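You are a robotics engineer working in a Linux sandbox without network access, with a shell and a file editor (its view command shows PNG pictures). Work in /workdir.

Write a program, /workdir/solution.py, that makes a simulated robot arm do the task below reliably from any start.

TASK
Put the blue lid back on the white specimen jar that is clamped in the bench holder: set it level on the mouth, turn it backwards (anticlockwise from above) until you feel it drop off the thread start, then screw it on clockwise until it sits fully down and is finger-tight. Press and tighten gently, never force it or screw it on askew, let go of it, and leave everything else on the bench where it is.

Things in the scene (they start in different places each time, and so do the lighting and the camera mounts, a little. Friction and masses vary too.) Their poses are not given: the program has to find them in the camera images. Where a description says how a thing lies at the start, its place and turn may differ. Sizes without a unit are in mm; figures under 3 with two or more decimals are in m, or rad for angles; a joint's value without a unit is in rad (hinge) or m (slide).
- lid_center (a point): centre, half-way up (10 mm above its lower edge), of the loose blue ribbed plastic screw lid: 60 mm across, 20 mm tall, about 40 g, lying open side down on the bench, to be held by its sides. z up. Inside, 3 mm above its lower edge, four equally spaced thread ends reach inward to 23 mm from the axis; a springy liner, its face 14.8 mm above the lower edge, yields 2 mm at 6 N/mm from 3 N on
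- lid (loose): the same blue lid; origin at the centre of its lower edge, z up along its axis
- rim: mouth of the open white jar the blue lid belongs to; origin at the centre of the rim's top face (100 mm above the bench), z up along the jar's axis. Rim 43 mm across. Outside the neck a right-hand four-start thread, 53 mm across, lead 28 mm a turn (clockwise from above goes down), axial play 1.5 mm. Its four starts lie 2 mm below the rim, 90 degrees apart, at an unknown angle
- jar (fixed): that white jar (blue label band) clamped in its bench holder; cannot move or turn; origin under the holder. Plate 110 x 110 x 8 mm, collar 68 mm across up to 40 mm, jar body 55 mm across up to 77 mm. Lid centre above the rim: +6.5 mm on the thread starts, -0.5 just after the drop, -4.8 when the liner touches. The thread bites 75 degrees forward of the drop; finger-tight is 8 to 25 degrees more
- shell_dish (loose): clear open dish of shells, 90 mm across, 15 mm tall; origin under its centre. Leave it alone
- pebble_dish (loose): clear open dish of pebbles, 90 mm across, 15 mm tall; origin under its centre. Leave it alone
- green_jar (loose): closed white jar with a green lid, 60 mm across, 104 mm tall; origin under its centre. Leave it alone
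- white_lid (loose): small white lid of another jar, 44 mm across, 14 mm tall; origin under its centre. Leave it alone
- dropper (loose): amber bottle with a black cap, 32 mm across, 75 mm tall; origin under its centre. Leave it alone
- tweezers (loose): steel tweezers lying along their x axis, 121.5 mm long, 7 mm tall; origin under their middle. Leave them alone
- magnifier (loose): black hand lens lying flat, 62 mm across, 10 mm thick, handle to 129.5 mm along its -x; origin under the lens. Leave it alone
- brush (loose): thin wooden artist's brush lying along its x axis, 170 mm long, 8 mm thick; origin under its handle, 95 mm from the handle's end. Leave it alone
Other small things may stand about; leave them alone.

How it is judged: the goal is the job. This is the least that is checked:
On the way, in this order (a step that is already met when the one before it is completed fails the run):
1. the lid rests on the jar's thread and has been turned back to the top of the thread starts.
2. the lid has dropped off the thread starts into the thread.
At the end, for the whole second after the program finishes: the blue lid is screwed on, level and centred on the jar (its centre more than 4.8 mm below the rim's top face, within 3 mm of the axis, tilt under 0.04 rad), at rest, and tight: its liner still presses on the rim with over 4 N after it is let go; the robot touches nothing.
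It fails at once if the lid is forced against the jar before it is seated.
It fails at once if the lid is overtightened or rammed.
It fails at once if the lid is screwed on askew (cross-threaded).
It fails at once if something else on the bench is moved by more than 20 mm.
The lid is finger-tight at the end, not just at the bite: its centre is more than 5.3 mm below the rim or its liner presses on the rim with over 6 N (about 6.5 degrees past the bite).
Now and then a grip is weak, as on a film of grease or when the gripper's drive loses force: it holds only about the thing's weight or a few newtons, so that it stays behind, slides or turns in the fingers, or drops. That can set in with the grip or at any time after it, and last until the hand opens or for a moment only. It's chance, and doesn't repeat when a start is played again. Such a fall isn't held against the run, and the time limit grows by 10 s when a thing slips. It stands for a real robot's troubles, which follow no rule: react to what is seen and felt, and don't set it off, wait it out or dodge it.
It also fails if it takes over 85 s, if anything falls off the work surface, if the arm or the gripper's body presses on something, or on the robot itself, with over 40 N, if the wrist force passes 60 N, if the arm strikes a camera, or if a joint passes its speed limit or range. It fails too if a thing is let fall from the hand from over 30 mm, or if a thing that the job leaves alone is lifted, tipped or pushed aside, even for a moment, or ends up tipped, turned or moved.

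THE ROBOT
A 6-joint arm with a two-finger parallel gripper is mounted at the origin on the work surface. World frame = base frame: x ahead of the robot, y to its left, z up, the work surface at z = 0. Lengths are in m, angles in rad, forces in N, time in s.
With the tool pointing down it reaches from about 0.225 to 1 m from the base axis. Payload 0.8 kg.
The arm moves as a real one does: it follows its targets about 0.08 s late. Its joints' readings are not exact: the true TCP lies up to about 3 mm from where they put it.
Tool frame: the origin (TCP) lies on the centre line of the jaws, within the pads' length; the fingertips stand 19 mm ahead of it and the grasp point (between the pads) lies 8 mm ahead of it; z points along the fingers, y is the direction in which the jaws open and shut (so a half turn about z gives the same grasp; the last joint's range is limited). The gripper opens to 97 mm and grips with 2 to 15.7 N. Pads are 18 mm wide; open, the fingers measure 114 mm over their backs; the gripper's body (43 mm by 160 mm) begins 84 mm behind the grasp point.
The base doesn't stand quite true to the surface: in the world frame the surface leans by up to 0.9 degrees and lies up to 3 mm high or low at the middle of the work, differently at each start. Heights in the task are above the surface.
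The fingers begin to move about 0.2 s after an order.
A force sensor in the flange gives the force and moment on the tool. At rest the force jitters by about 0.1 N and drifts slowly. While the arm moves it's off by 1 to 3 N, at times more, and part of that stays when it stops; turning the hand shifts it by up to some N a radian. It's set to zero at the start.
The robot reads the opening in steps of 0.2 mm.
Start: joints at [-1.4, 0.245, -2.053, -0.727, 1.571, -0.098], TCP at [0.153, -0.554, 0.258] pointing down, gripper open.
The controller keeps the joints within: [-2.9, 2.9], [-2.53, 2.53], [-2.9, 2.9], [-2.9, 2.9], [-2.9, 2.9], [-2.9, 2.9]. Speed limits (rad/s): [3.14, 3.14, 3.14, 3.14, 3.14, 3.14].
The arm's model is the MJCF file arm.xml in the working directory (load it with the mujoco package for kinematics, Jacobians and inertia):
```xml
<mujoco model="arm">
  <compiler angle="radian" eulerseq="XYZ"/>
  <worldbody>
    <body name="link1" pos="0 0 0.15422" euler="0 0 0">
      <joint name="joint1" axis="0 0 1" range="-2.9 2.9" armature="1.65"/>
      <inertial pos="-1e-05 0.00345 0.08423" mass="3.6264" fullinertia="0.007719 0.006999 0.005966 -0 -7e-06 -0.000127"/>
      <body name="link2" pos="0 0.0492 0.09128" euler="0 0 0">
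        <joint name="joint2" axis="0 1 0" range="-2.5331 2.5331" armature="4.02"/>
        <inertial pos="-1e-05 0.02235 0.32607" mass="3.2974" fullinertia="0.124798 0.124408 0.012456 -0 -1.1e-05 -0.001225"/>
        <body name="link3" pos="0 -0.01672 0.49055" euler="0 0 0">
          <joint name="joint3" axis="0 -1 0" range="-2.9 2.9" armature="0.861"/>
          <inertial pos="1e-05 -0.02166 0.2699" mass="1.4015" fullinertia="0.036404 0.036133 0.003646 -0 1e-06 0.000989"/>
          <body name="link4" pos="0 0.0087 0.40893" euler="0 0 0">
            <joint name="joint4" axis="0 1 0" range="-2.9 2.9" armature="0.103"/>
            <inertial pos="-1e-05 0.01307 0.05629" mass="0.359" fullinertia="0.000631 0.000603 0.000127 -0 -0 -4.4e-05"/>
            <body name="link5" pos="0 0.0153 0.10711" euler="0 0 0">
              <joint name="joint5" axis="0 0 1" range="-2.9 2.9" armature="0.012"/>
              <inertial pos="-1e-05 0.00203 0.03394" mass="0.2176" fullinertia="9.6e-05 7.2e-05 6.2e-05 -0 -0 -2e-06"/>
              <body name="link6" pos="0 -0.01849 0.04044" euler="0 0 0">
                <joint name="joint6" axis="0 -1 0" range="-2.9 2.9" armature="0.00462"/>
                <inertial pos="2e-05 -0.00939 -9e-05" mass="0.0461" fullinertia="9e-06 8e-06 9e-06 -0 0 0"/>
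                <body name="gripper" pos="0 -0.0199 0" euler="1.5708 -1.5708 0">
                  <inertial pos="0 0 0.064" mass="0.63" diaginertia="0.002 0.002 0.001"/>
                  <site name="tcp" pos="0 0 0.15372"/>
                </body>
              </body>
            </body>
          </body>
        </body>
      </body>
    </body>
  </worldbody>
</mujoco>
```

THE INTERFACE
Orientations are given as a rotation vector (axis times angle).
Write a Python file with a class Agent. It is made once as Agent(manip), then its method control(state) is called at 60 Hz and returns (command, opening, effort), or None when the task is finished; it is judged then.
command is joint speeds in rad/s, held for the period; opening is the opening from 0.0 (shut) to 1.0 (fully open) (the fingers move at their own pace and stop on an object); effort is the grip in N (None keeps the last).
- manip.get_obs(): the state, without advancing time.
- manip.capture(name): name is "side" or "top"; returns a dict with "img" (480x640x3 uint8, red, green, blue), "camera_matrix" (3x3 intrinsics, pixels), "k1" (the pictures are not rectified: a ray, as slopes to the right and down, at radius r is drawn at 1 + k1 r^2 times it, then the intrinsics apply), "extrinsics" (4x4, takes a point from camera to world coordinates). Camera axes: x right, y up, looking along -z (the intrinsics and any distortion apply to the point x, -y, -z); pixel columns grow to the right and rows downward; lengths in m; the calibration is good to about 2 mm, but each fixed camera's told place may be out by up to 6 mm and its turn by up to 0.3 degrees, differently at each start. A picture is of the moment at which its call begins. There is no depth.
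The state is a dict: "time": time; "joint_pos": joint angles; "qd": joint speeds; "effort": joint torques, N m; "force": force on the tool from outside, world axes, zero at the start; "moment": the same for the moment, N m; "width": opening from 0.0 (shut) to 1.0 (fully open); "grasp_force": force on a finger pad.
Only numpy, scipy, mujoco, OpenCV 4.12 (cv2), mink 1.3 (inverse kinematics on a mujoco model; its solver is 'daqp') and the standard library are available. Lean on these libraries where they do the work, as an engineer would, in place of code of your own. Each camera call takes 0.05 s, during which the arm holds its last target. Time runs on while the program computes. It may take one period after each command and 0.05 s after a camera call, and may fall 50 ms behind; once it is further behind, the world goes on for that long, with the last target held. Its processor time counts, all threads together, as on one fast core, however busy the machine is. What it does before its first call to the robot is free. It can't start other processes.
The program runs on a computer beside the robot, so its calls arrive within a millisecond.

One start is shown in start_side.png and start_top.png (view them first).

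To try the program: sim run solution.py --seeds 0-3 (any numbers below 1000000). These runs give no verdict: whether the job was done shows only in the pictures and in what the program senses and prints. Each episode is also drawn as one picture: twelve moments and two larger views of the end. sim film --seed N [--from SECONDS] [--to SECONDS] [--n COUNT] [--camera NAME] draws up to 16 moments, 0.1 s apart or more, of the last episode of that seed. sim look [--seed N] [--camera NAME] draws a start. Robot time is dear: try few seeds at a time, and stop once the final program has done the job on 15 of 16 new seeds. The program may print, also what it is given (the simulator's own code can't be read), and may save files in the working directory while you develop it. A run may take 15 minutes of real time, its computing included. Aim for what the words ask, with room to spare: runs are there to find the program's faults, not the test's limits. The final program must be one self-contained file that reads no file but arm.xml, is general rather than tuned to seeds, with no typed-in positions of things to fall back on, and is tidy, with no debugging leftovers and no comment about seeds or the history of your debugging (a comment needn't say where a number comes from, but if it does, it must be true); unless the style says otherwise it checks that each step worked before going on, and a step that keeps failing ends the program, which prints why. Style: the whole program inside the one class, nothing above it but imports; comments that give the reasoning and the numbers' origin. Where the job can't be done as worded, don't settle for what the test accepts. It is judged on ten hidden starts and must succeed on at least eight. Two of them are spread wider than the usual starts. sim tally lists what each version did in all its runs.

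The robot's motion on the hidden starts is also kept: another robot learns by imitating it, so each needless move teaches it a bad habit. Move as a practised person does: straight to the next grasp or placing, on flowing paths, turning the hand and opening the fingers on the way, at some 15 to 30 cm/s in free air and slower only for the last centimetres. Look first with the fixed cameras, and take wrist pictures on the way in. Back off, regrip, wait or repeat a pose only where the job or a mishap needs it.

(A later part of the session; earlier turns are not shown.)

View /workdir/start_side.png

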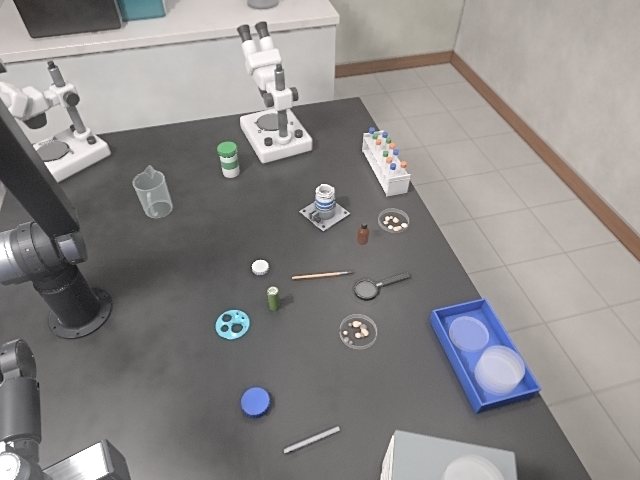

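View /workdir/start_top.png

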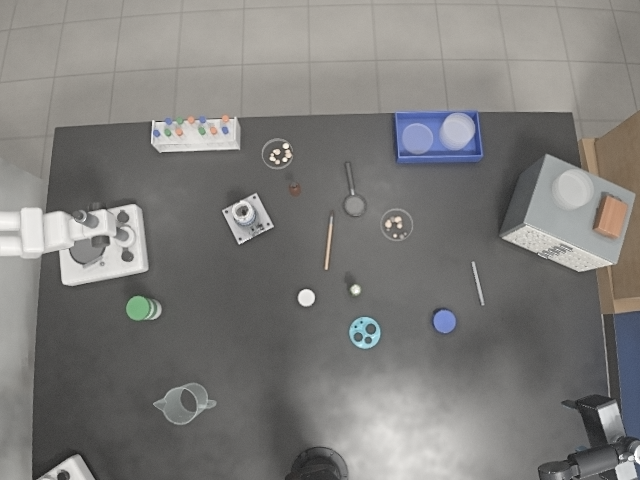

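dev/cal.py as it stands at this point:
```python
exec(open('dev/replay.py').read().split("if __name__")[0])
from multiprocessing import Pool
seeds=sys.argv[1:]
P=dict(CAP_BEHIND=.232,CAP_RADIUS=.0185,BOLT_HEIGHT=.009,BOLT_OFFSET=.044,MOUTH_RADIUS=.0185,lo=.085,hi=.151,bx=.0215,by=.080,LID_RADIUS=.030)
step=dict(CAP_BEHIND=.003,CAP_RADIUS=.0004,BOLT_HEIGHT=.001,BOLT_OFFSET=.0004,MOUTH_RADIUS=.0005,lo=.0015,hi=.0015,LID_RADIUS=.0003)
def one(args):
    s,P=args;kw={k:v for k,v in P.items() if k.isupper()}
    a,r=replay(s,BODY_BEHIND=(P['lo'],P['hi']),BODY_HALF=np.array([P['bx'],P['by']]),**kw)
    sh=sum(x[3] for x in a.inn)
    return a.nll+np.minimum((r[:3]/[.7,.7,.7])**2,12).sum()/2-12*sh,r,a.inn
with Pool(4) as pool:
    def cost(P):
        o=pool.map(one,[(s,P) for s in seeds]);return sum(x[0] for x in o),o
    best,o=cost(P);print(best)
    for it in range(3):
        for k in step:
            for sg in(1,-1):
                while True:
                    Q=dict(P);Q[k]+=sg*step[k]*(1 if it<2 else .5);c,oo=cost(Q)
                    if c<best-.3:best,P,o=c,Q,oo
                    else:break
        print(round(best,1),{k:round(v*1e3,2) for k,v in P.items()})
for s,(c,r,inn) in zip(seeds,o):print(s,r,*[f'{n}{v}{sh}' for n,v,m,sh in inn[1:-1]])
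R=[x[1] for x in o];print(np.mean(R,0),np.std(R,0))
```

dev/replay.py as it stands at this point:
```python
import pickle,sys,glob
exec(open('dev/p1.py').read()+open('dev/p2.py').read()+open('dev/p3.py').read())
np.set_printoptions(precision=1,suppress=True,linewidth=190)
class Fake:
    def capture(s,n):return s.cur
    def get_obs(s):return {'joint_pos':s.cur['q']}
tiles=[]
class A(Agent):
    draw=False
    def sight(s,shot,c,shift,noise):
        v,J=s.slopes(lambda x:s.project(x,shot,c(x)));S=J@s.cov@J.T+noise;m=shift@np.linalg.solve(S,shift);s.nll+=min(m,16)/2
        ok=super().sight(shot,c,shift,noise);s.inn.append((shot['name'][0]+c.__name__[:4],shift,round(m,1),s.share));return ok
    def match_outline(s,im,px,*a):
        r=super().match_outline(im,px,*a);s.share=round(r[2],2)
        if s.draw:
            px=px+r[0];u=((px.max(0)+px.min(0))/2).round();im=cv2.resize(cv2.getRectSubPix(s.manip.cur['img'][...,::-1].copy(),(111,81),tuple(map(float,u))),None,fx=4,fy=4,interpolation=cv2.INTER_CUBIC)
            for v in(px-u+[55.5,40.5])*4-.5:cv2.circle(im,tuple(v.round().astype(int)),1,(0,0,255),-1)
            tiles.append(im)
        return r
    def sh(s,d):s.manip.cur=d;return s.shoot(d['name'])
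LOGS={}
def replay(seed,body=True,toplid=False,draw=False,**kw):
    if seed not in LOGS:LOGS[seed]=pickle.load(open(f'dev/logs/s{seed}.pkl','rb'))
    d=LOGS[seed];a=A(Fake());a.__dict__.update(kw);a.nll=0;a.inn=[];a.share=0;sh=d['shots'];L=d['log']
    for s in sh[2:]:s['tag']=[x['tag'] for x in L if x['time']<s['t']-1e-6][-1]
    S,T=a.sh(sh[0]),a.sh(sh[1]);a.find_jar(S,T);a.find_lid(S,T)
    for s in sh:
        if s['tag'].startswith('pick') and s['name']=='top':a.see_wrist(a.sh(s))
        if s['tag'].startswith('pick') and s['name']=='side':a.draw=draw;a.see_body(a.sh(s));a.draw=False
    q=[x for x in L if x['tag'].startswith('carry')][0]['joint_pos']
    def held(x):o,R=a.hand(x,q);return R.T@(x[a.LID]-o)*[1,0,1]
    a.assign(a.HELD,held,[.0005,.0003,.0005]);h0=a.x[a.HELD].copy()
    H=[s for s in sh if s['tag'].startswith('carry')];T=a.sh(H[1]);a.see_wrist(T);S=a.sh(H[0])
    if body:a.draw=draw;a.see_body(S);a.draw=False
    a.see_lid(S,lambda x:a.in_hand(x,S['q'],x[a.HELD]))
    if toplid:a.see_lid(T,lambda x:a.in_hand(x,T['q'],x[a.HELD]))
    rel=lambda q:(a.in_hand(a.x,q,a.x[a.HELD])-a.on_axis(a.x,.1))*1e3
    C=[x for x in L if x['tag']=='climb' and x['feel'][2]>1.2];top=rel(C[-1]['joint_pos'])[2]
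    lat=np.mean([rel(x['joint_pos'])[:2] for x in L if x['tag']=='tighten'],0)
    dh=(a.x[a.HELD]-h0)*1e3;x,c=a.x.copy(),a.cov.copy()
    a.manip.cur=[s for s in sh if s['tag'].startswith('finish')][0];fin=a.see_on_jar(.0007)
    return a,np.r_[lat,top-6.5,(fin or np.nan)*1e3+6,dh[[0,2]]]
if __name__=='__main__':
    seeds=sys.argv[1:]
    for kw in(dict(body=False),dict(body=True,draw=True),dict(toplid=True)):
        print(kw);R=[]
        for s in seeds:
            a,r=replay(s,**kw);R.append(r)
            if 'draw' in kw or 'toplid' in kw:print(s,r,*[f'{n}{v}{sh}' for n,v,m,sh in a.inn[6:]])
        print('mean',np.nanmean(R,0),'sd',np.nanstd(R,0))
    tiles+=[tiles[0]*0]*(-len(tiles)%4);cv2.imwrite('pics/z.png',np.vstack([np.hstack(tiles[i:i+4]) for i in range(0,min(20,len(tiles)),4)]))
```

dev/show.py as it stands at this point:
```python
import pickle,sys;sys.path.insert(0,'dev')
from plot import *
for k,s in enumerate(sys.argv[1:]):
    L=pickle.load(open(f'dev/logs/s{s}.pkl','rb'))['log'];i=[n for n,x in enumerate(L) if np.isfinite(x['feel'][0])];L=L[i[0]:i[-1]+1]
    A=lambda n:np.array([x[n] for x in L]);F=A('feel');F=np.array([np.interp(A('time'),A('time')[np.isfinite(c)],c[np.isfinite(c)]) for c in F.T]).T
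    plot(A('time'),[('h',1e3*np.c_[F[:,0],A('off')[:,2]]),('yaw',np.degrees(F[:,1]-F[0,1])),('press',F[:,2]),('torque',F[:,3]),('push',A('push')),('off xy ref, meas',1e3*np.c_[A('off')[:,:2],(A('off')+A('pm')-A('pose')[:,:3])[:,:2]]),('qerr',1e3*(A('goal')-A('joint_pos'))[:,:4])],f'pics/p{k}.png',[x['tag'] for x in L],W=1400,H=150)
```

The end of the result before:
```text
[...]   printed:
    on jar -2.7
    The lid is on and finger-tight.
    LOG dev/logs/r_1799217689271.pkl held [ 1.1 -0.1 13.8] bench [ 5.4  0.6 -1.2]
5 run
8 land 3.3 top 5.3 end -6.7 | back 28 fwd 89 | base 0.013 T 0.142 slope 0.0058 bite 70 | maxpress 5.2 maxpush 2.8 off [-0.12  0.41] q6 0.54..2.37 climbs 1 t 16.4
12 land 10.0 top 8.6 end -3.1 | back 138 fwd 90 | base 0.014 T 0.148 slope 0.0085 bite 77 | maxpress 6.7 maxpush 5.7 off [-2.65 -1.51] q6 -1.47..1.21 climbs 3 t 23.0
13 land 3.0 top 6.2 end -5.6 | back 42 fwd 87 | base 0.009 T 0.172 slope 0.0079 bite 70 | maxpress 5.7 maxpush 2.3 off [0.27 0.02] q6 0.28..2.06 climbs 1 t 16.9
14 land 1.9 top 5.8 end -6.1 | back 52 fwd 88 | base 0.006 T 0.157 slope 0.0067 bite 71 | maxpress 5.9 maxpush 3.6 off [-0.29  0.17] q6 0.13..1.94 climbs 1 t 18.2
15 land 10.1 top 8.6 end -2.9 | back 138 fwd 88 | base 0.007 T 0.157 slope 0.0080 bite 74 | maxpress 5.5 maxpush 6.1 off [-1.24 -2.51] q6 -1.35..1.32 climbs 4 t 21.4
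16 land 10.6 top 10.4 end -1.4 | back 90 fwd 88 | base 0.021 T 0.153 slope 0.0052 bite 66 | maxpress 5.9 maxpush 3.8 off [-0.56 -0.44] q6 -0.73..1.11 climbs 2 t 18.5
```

```bash
cd /workdir; sed -i 's/a.inn\[6:\]/a.inn[1:]/; s/for kw in(dict(body=False),dict(body=True,draw=True),dict(toplid=True))/for kw in(dict(body=True,draw=True),)/' dev/replay.py
python - <<'E'
p=open('dev/replay.py').read()
p=p.replace("a.find_jar(S,T);a.find_lid(S,T)","a.draw=draw;a.find_jar(S,T);a.find_lid(S,T)").replace("a.draw=False","pass").replace("s.manip.cur['img']","s.cur['img']").replace("    def sh(s,d)","    def project(s,x,shot,p):s.cur=shot;return super().project(x,shot,p)\n    def sh(s,d)").replace("if s.draw:","if s.draw and im is not s.cur['blue']:")
p=p.replace("(111,81)","(n,n)").replace("fx=4,fy=4","fx=k,fy=k").replace("[55.5,40.5])*4","n/2)*k").replace("px=px+r[0];","px=px+r[0];n,k=(105,3) if np.ptp(px)>0 and np.ptp(px,axis=0).max()>42 else (45,7) if np.ptp(px,axis=0).max()>24 else (35,9);")
p=p.replace("%4)","%5)").replace("i+4","i+5").replace("min(20,len(tiles)),4","min(30,len(tiles)),5").replace("    a.manip.cur=[s for","    a.draw=False;a.manip.cur=[s for")
p=p.replace("tiles.append(im)","cv2.putText(im,str(s.seed),(3,15),0,.6,(0,255,255));tiles.append(im)").replace("a.nll=0;","a.nll=0;a.seed=seed;")
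open('dev/replay.py','w').write(p)
E
python dev/replay.py 12 15 16 8 13 14
```

View /workdir/pics/z.png

```text
{'body': True, 'draw': True}
12 [-2.6 -1.5  2.1  1.1  0.1 -0.8] trim[-0.1  0.4]0.94 splat[-0.1 -0.4]0.94 srim[-0.1 -0.1]1.0 t<lam[0.3 0.1]0.66 s<lam[-1.5  0.6]0.67 smidd[-0.1 -0.5]0.71 tcap[-0.6  0.5]0.94 tcap[0.5 0.9]0.97 smidd[0.5 0.2]0.93 s<lam[ 0.3 -0.1]0.87 s<lam[-0.6  1.2]0.94
15 [-1.2 -2.5  2.1  1.7 -1.1 -4.6] trim[ 0.4 -0.4]0.94 splat[-0.6  0.8]0.94 srim[0.3 0.4]0.96 t<lam[-0.1  0.1]0.7 s<lam[-0.3 -0. ]0.8 smidd[-0.6 -1.2]0.64 tcap[ 1.5 -0.5]0.97 tcap[ 0.4 -0.3]1.0 smidd[1.1 0.7]0.71 s<lam[ 0.1 -1.5]0.58 s<lam[-0.1  1.2]0.88
16 [-0.5 -0.4  4.   3.3  1.4 -0.4] trim[-0.5  0.1]0.88 splat[ 3.1 -1.8]0.88 srim[0.1 0.3]1.0 t<lam[0.3 0.3]0.67 s<lam[-0.2  0.3]0.68 smidd[0.6 2.5]0.76 tcap[-0.5  0.3]0.97 tcap[1.  0.7]0.94 smidd[0.3 0.8]0.83 s<lam[0.8 1.3]0.96 s<lam[-0.1  0.7]0.99
8 [-0.1  0.4 -1.1  0.8  0.6 -2.7] trim[ 0.2 -0.1]1.0 splat[-0.4  0.5]1.0 srim[0.1 0.4]0.92 t<lam[-0.2  0.2]0.67 s<lam[-0.2 -0.7]0.78 smidd[0.7 2.9]0.8 tcap[0.9 0.8]0.88 tcap[-1.  -1.1]1.0 smidd[ 0.2 -0.4]0.84 s<lam[ 0.  -0.9]0.67 s<lam[0.3 1.4]0.9
13 [ 0.3  0.  -0.2  1.  -0.3 -0.1] trim[ 0.3 -0.1]1.0 splat[-4.   2.7]1.0 srim[ 0. -1.]0.98 t<lam[0.2 0.3]0.67 s<lam[-0.1 -0.5]0.98 smidd[ 2.5 -0.4]0.98 tcap[-1.4  0.5]0.94 tcap[0.5 0.8]1.0 smidd[ 0.9 -0.3]0.92 s<lam[ 0.3 -0.4]0.97 s<lam[0.3 1.3]0.98
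14 [-0.3  0.2 -0.7  0.6 -0.7 -1.2] trim[-0.1 -0.1]0.88 splat[0.9 2.5]0.88 srim[-0.   0.2]0.96 t<lam[0.3 0.4]0.75 s<lam[-0.1  0.3]0.9 smidd[-0.4 -0.2]0.74 tcap[-0.3 -0.6]1.0 tcap[-0.2 -0.3]0.97 smidd[0.1 0.8]1.0 s<lam[ 0.5 -0.2]0.95 s<lam[-0.2  1.5]0.96
mean [-0.7 -0.6  1.   1.4  0.  -1.6] sd [1.  1.  1.8 0.9 0.8 1.6]
```

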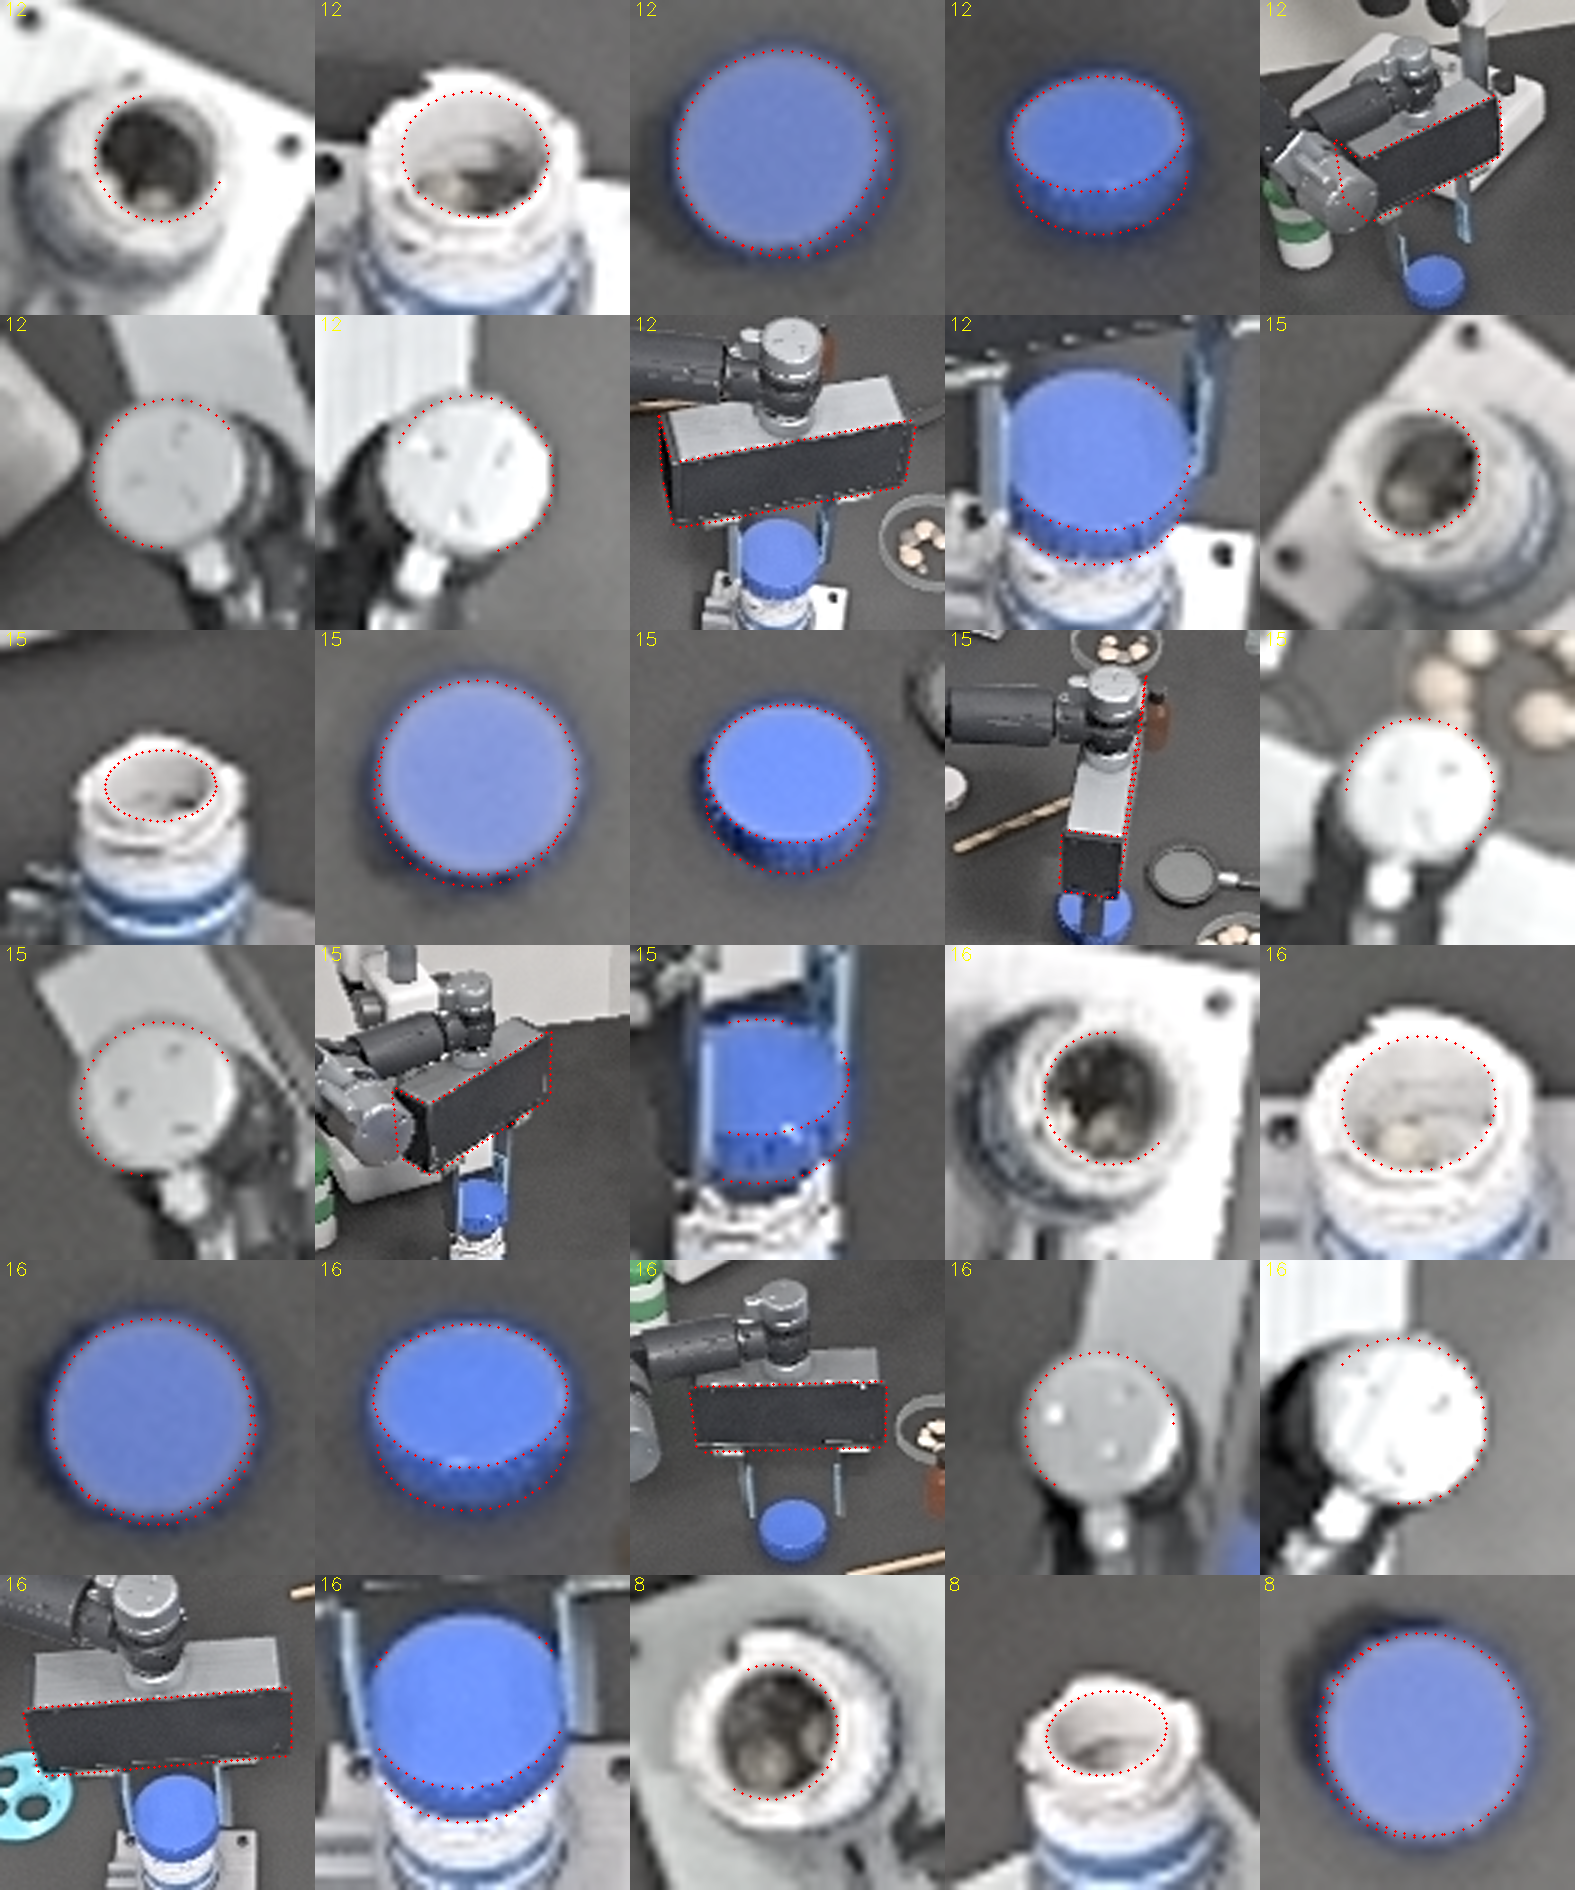

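```bash
cd /workdir; cat > dev/t3.py <<'E'
import pickle,cv2,numpy as np,sys
np.set_printoptions(precision=2,suppress=True,linewidth=190)
for s in sys.argv[1:]:
    sh=pickle.load(open(f'dev/logs/s{s}.pkl','rb'))['shots']
    for n in('side','top'):
        S=[x for x in sh if x['name']==n];g=[cv2.cvtColor(x['img'],cv2.COLOR_RGB2GRAY) for x in S]
        p=cv2.goodFeaturesToTrack(g[0],150,.03,8);o=[]
        for h in g[1:]:
            q,ok,e=cv2.calcOpticalFlowPyrLK(g[0],h,p,None,winSize=(11,11),maxLevel=1);o.append(np.median((q-p)[:,0],0))
        print(s,n,*o,max(abs(x['extrinsics']-S[0]['extrinsics']).max() for x in S))
E
python dev/t3.py 12 15 16 2 9
cat > dev/t4.py <<'E'
exec(open('dev/replay.py').read().split("if __name__")[0])
rows=[]
for s in sys.argv[1:]:
    a,r=replay(s);sh=LOGS[s]['shots'];row=[]
    for d,k in((sh[0],0),(sh[-2],1),(sh[1],0),(sh[-1],1)):
        shot=a.sh(d);c=a.on_axis(a.x,.1);u=a.project(a.x,shot,c-[0,0,.02]).round()
        im=cv2.resize(cv2.getRectSubPix(d['img'][...,::-1].copy(),(61,61),tuple(map(float,u))),None,fx=8,fy=8,interpolation=cv2.INTER_CUBIC)
        P=a.lid_edges(a.on_axis(a.x,.094),d['extrinsics'][:3,3])[0] if k else np.r_[c+a.circle(.0183,40),c+a.circle(.0215,40),a.on_axis(a.x,.077)+a.circle(.0275,40),a.on_axis(a.x,.04)+a.circle(.034,40)]
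        for v in(a.project(a.x,shot,P)-u+30.5)*8-.5:cv2.circle(im,tuple(v.round().astype(int)),1,(0,0,255),-1)
        row.append(im)
    rows.append(np.hstack(row))
cv2.imwrite('pics/z.png',np.vstack(rows))
E
python dev/t4.py 16 9 12 14
```

View /workdir/pics/z.png

```text
12 side [-0.    0.01] [-0.  0.] [0. 0.] [-0.  0.] 0.0
12 top [0.01 0.  ] [0. 0.] [0.01 0.  ] 0.0
15 side [-0.01 -0.01] [-0.01  0.01] [-0.   -0.01] [-0. -0.] 0.0
15 top [ 0. -0.] [0. 0.] [-0. -0.] 0.0
16 side [0. 0.] [0. 0.] [ 0. -0.] [-0.  0.] 0.0
16 top [-0.  0.] [-0. -0.] [-0.01 -0.01] 0.0
2 side [-0.    0.01] [-0.01  0.01] [-0.    0.01] 0.0
2 top [0. 0.] [0. 0.] [0. 0.] 0.0
9 side [0.01 0.02] [0.02 0.01] [0.02 0.02] 0.0
9 top [ 0.   -0.02] [ 0.   -0.02] [ 0.   -0.01] 0.0
```

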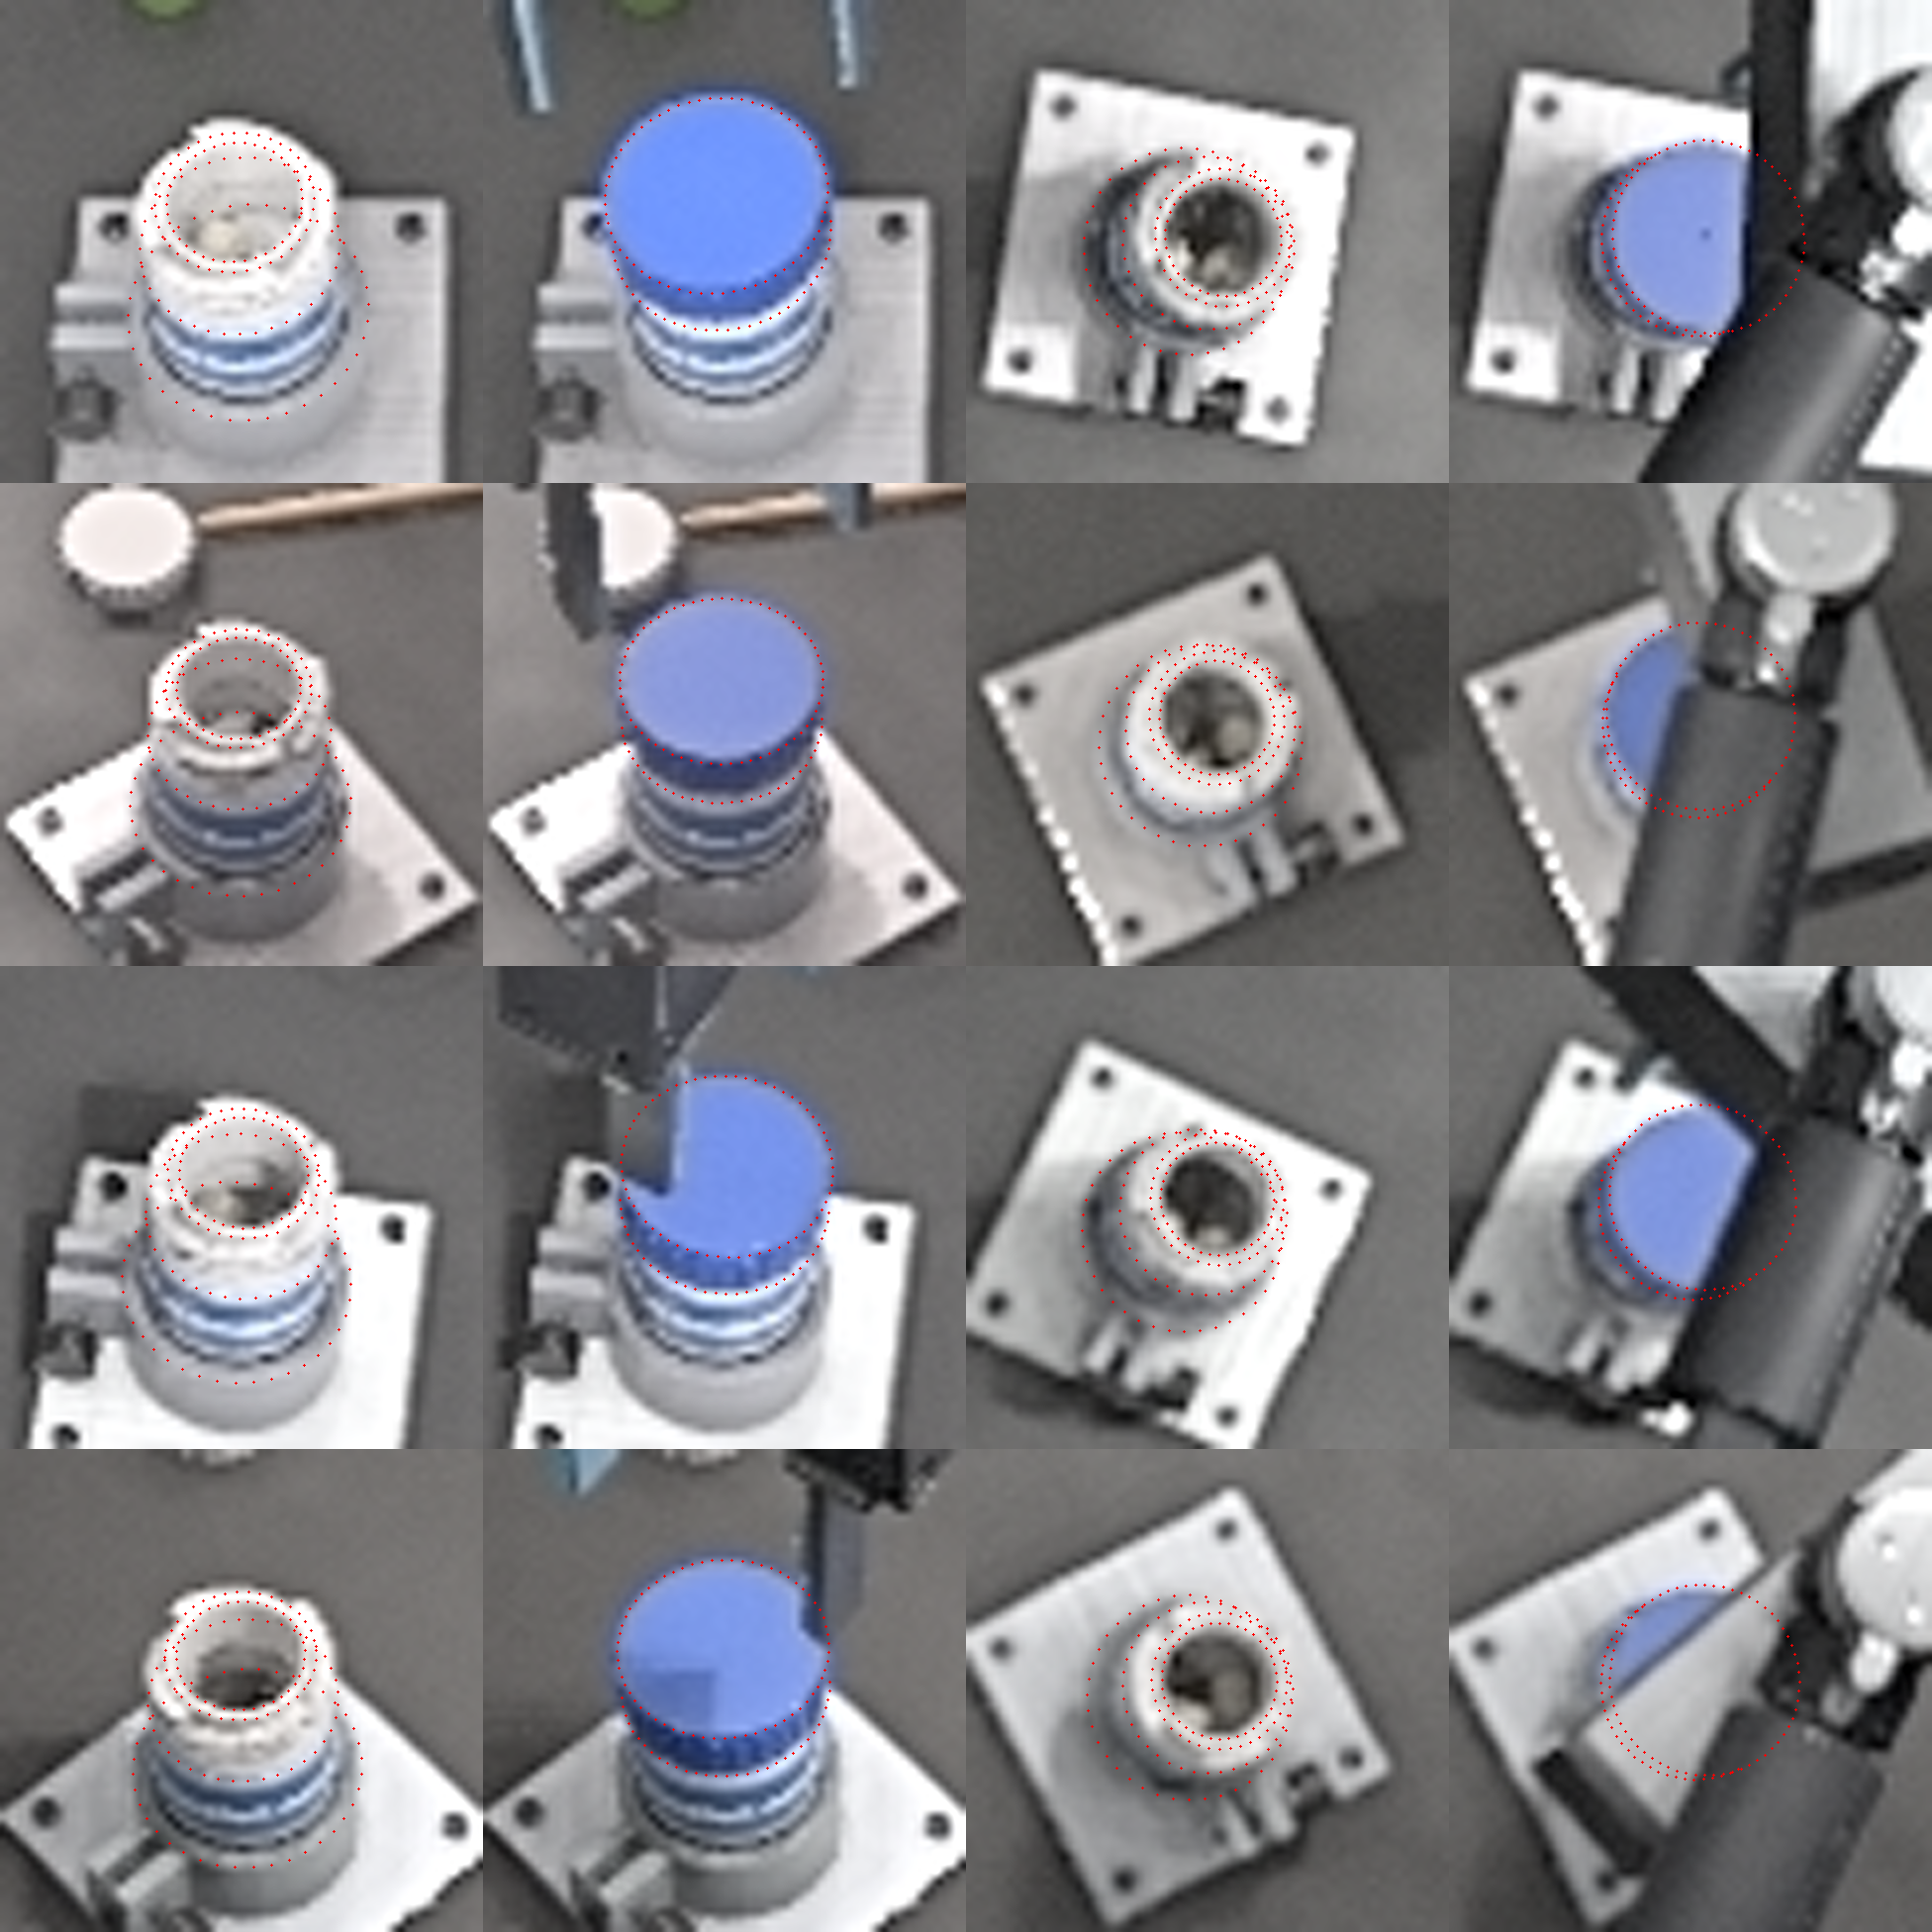

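```bash
cd /workdir; cat > dev/t5.py <<'E'
exec(open('dev/replay.py').read().split("if __name__")[0])
for s in sys.argv[1:]:
    a,r=replay(s);H=[x for x in LOGS[s]['shots'] if x['tag'].startswith('carry')];T=a.sh(H[1]);a.inn=[];a.draw=True;n=len(tiles)
    c=lambda x:a.in_hand(x,T['q'],x[a.HELD]);c0=c(a.x)-a.on_axis(a.x,.1);ok=a.see_lid(T,c)
    print(s,'jar',a.x[a.JAR]*1e3,'err',r[:4],'toplid',[(v,sh) for n,v,m,sh in a.inn],'moves',1e3*(c(a.x)-a.on_axis(a.x,.1)-c0),'J',a.x[a.JOINTS]*1e3,'zoom',a.x[[6,13]]*1e3)
tiles+=[tiles[0]*0]*(-len(tiles)%5);cv2.imwrite('pics/z.png',np.vstack([np.hstack(tiles[i:i+5]) for i in range(0,len(tiles),5)]))
E
python dev/t5.py 2 3 4 5 6 7 8 9 10 11 12 13 14 15 16
```

View /workdir/pics/z.png

```text
2 jar [431.2  86.5] err [-0.6 -0.9  0.6  0.9] toplid [] moves [0. 0. 0.] J [-1.5  0.2  1.7 -0.1  0.1 -0. ] zoom [-0.3  0.4]
3 jar [ 550.1 -176.9] err [-0.5  1.3 -1.5  1.4] toplid [(array([ 1.3, -0.6]), np.float64(0.56))] moves [ 0.2 -1.7  2.1] J [-1.3 -0.9  1.6  0.2  0.1  0. ] zoom [0.1 0.8]
4 jar [591.7 295. ] err [-0.2 -0.1  0.2  1.9] toplid [(array([-0.5, -0.6]), np.float64(0.5))] moves [ 0.5  0.8 -0.3] J [-1.3 -0.5  0.8 -1.1  0.2  0. ] zoom [ 1.3 -0.7]
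5 jar [ 529.3 -205.6] err [ 0.4  0.3 -0.9  1.3] toplid [(array([ 0.5, -0.1]), np.float64(0.49))] moves [-0.  -0.7  1. ] J [-0.6 -0.6  1.  -0.5  0.2  0. ] zoom [ 1.4 -0.1]
6 jar [488.8 156.2] err [ 0.1  0.9 -0.5  1.5] toplid [(array([ 0.1, -0.5]), np.float64(0.43))] moves [ 0.3 -0.1  0.1] J [-0.2  0.1  0.9 -0.3 -0.   0. ] zoom [-0.9  0.6]
7 jar [ 628.9 -121. ] err [-0.5  0.5 -0.6  0.9] toplid [] moves [0. 0. 0.] J [-0.2  0.2 -0.2 -0.1  0.2  0. ] zoom [-0.9 -1.1]
8 jar [430.5 178.9] err [-0.1  0.4 -1.1  0.8] toplid [(array([-0.9, -0.1]), np.float64(0.49))] moves [-0.   1.5 -0.9] J [-2.9 -0.1  2.3 -0.8  0.5 -0. ] zoom [0.6 1.7]
9 jar [ 574.  -110.5] err [-0.3 -0.3  1.6  2.5] toplid [(array([ 0.2, -0.8]), np.float64(0.54))] moves [ 0.4 -0.4  0.5] J [-1.4 -0.1  1.3 -0.7 -0.  -0. ] zoom [1.3 0.4]
10 jar [581.3  99.8] err [ 0.4 -0.6 -2.   1.5] toplid [(array([1.7, 0.9]), np.float64(0.41))] moves [-0.4 -2.4  1.4] J [-0.6  0.6 -0.3  0.2 -0.5  0. ] zoom [ 0.7 -1.6]
11 jar [378.9 264.3] err [ 0.4  1.2 -1.4  0.5] toplid [(array([-0.4, -0.2]), np.float64(0.44))] moves [ 0.2  0.9 -0.5] J [-0.7 -1.   1.4 -0.9  0.8  0. ] zoom [0.7 0.4]
12 jar [ 616.9 -211.4] err [-2.6 -1.5  2.1  1.1] toplid [(array([-0.3, -0.1]), np.float64(0.68))] moves [ 0.2  0.4 -0.6] J [-0.2 -0.6  0.6 -0.6  0.2 -0. ] zoom [0.2 0.2]
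13 jar [464.2 -24.2] err [ 0.3  0.  -0.2  1. ] toplid [] moves [0. 0. 0.] J [ 0.3 -0.3  1.4 -0.9  0.2 -0. ] zoom [ 1.1 -0.8]
14 jar [ 513.3 -184.8] err [-0.3  0.2 -0.7  0.6] toplid [(array([ 1. , -0.4]), np.float64(0.54))] moves [ 0.1 -1.1  1.5] J [ 1.2 -0.1  1.  -0.7  0.1  0. ] zoom [-0.3  0.8]
15 jar [614.9 295.9] err [-1.2 -2.5  2.1  1.7] toplid [(array([-0.8, -0. ]), np.float64(0.79))] moves [ 0.2  1.7 -0.9] J [-0.9 -0.7  0.6 -0.9  0.9  0. ] zoom [-1.   0.3]
16 jar [ 481.  -245.5] err [-0.5 -0.4  4.   3.3] toplid [(array([-1. , -0.2]), np.float64(0.74))] moves [ 0.2  1.1 -1.5] J [-0.9 -0.3  1.3 -1.1  0.4 -0. ] zoom [0.2 0.5]
```

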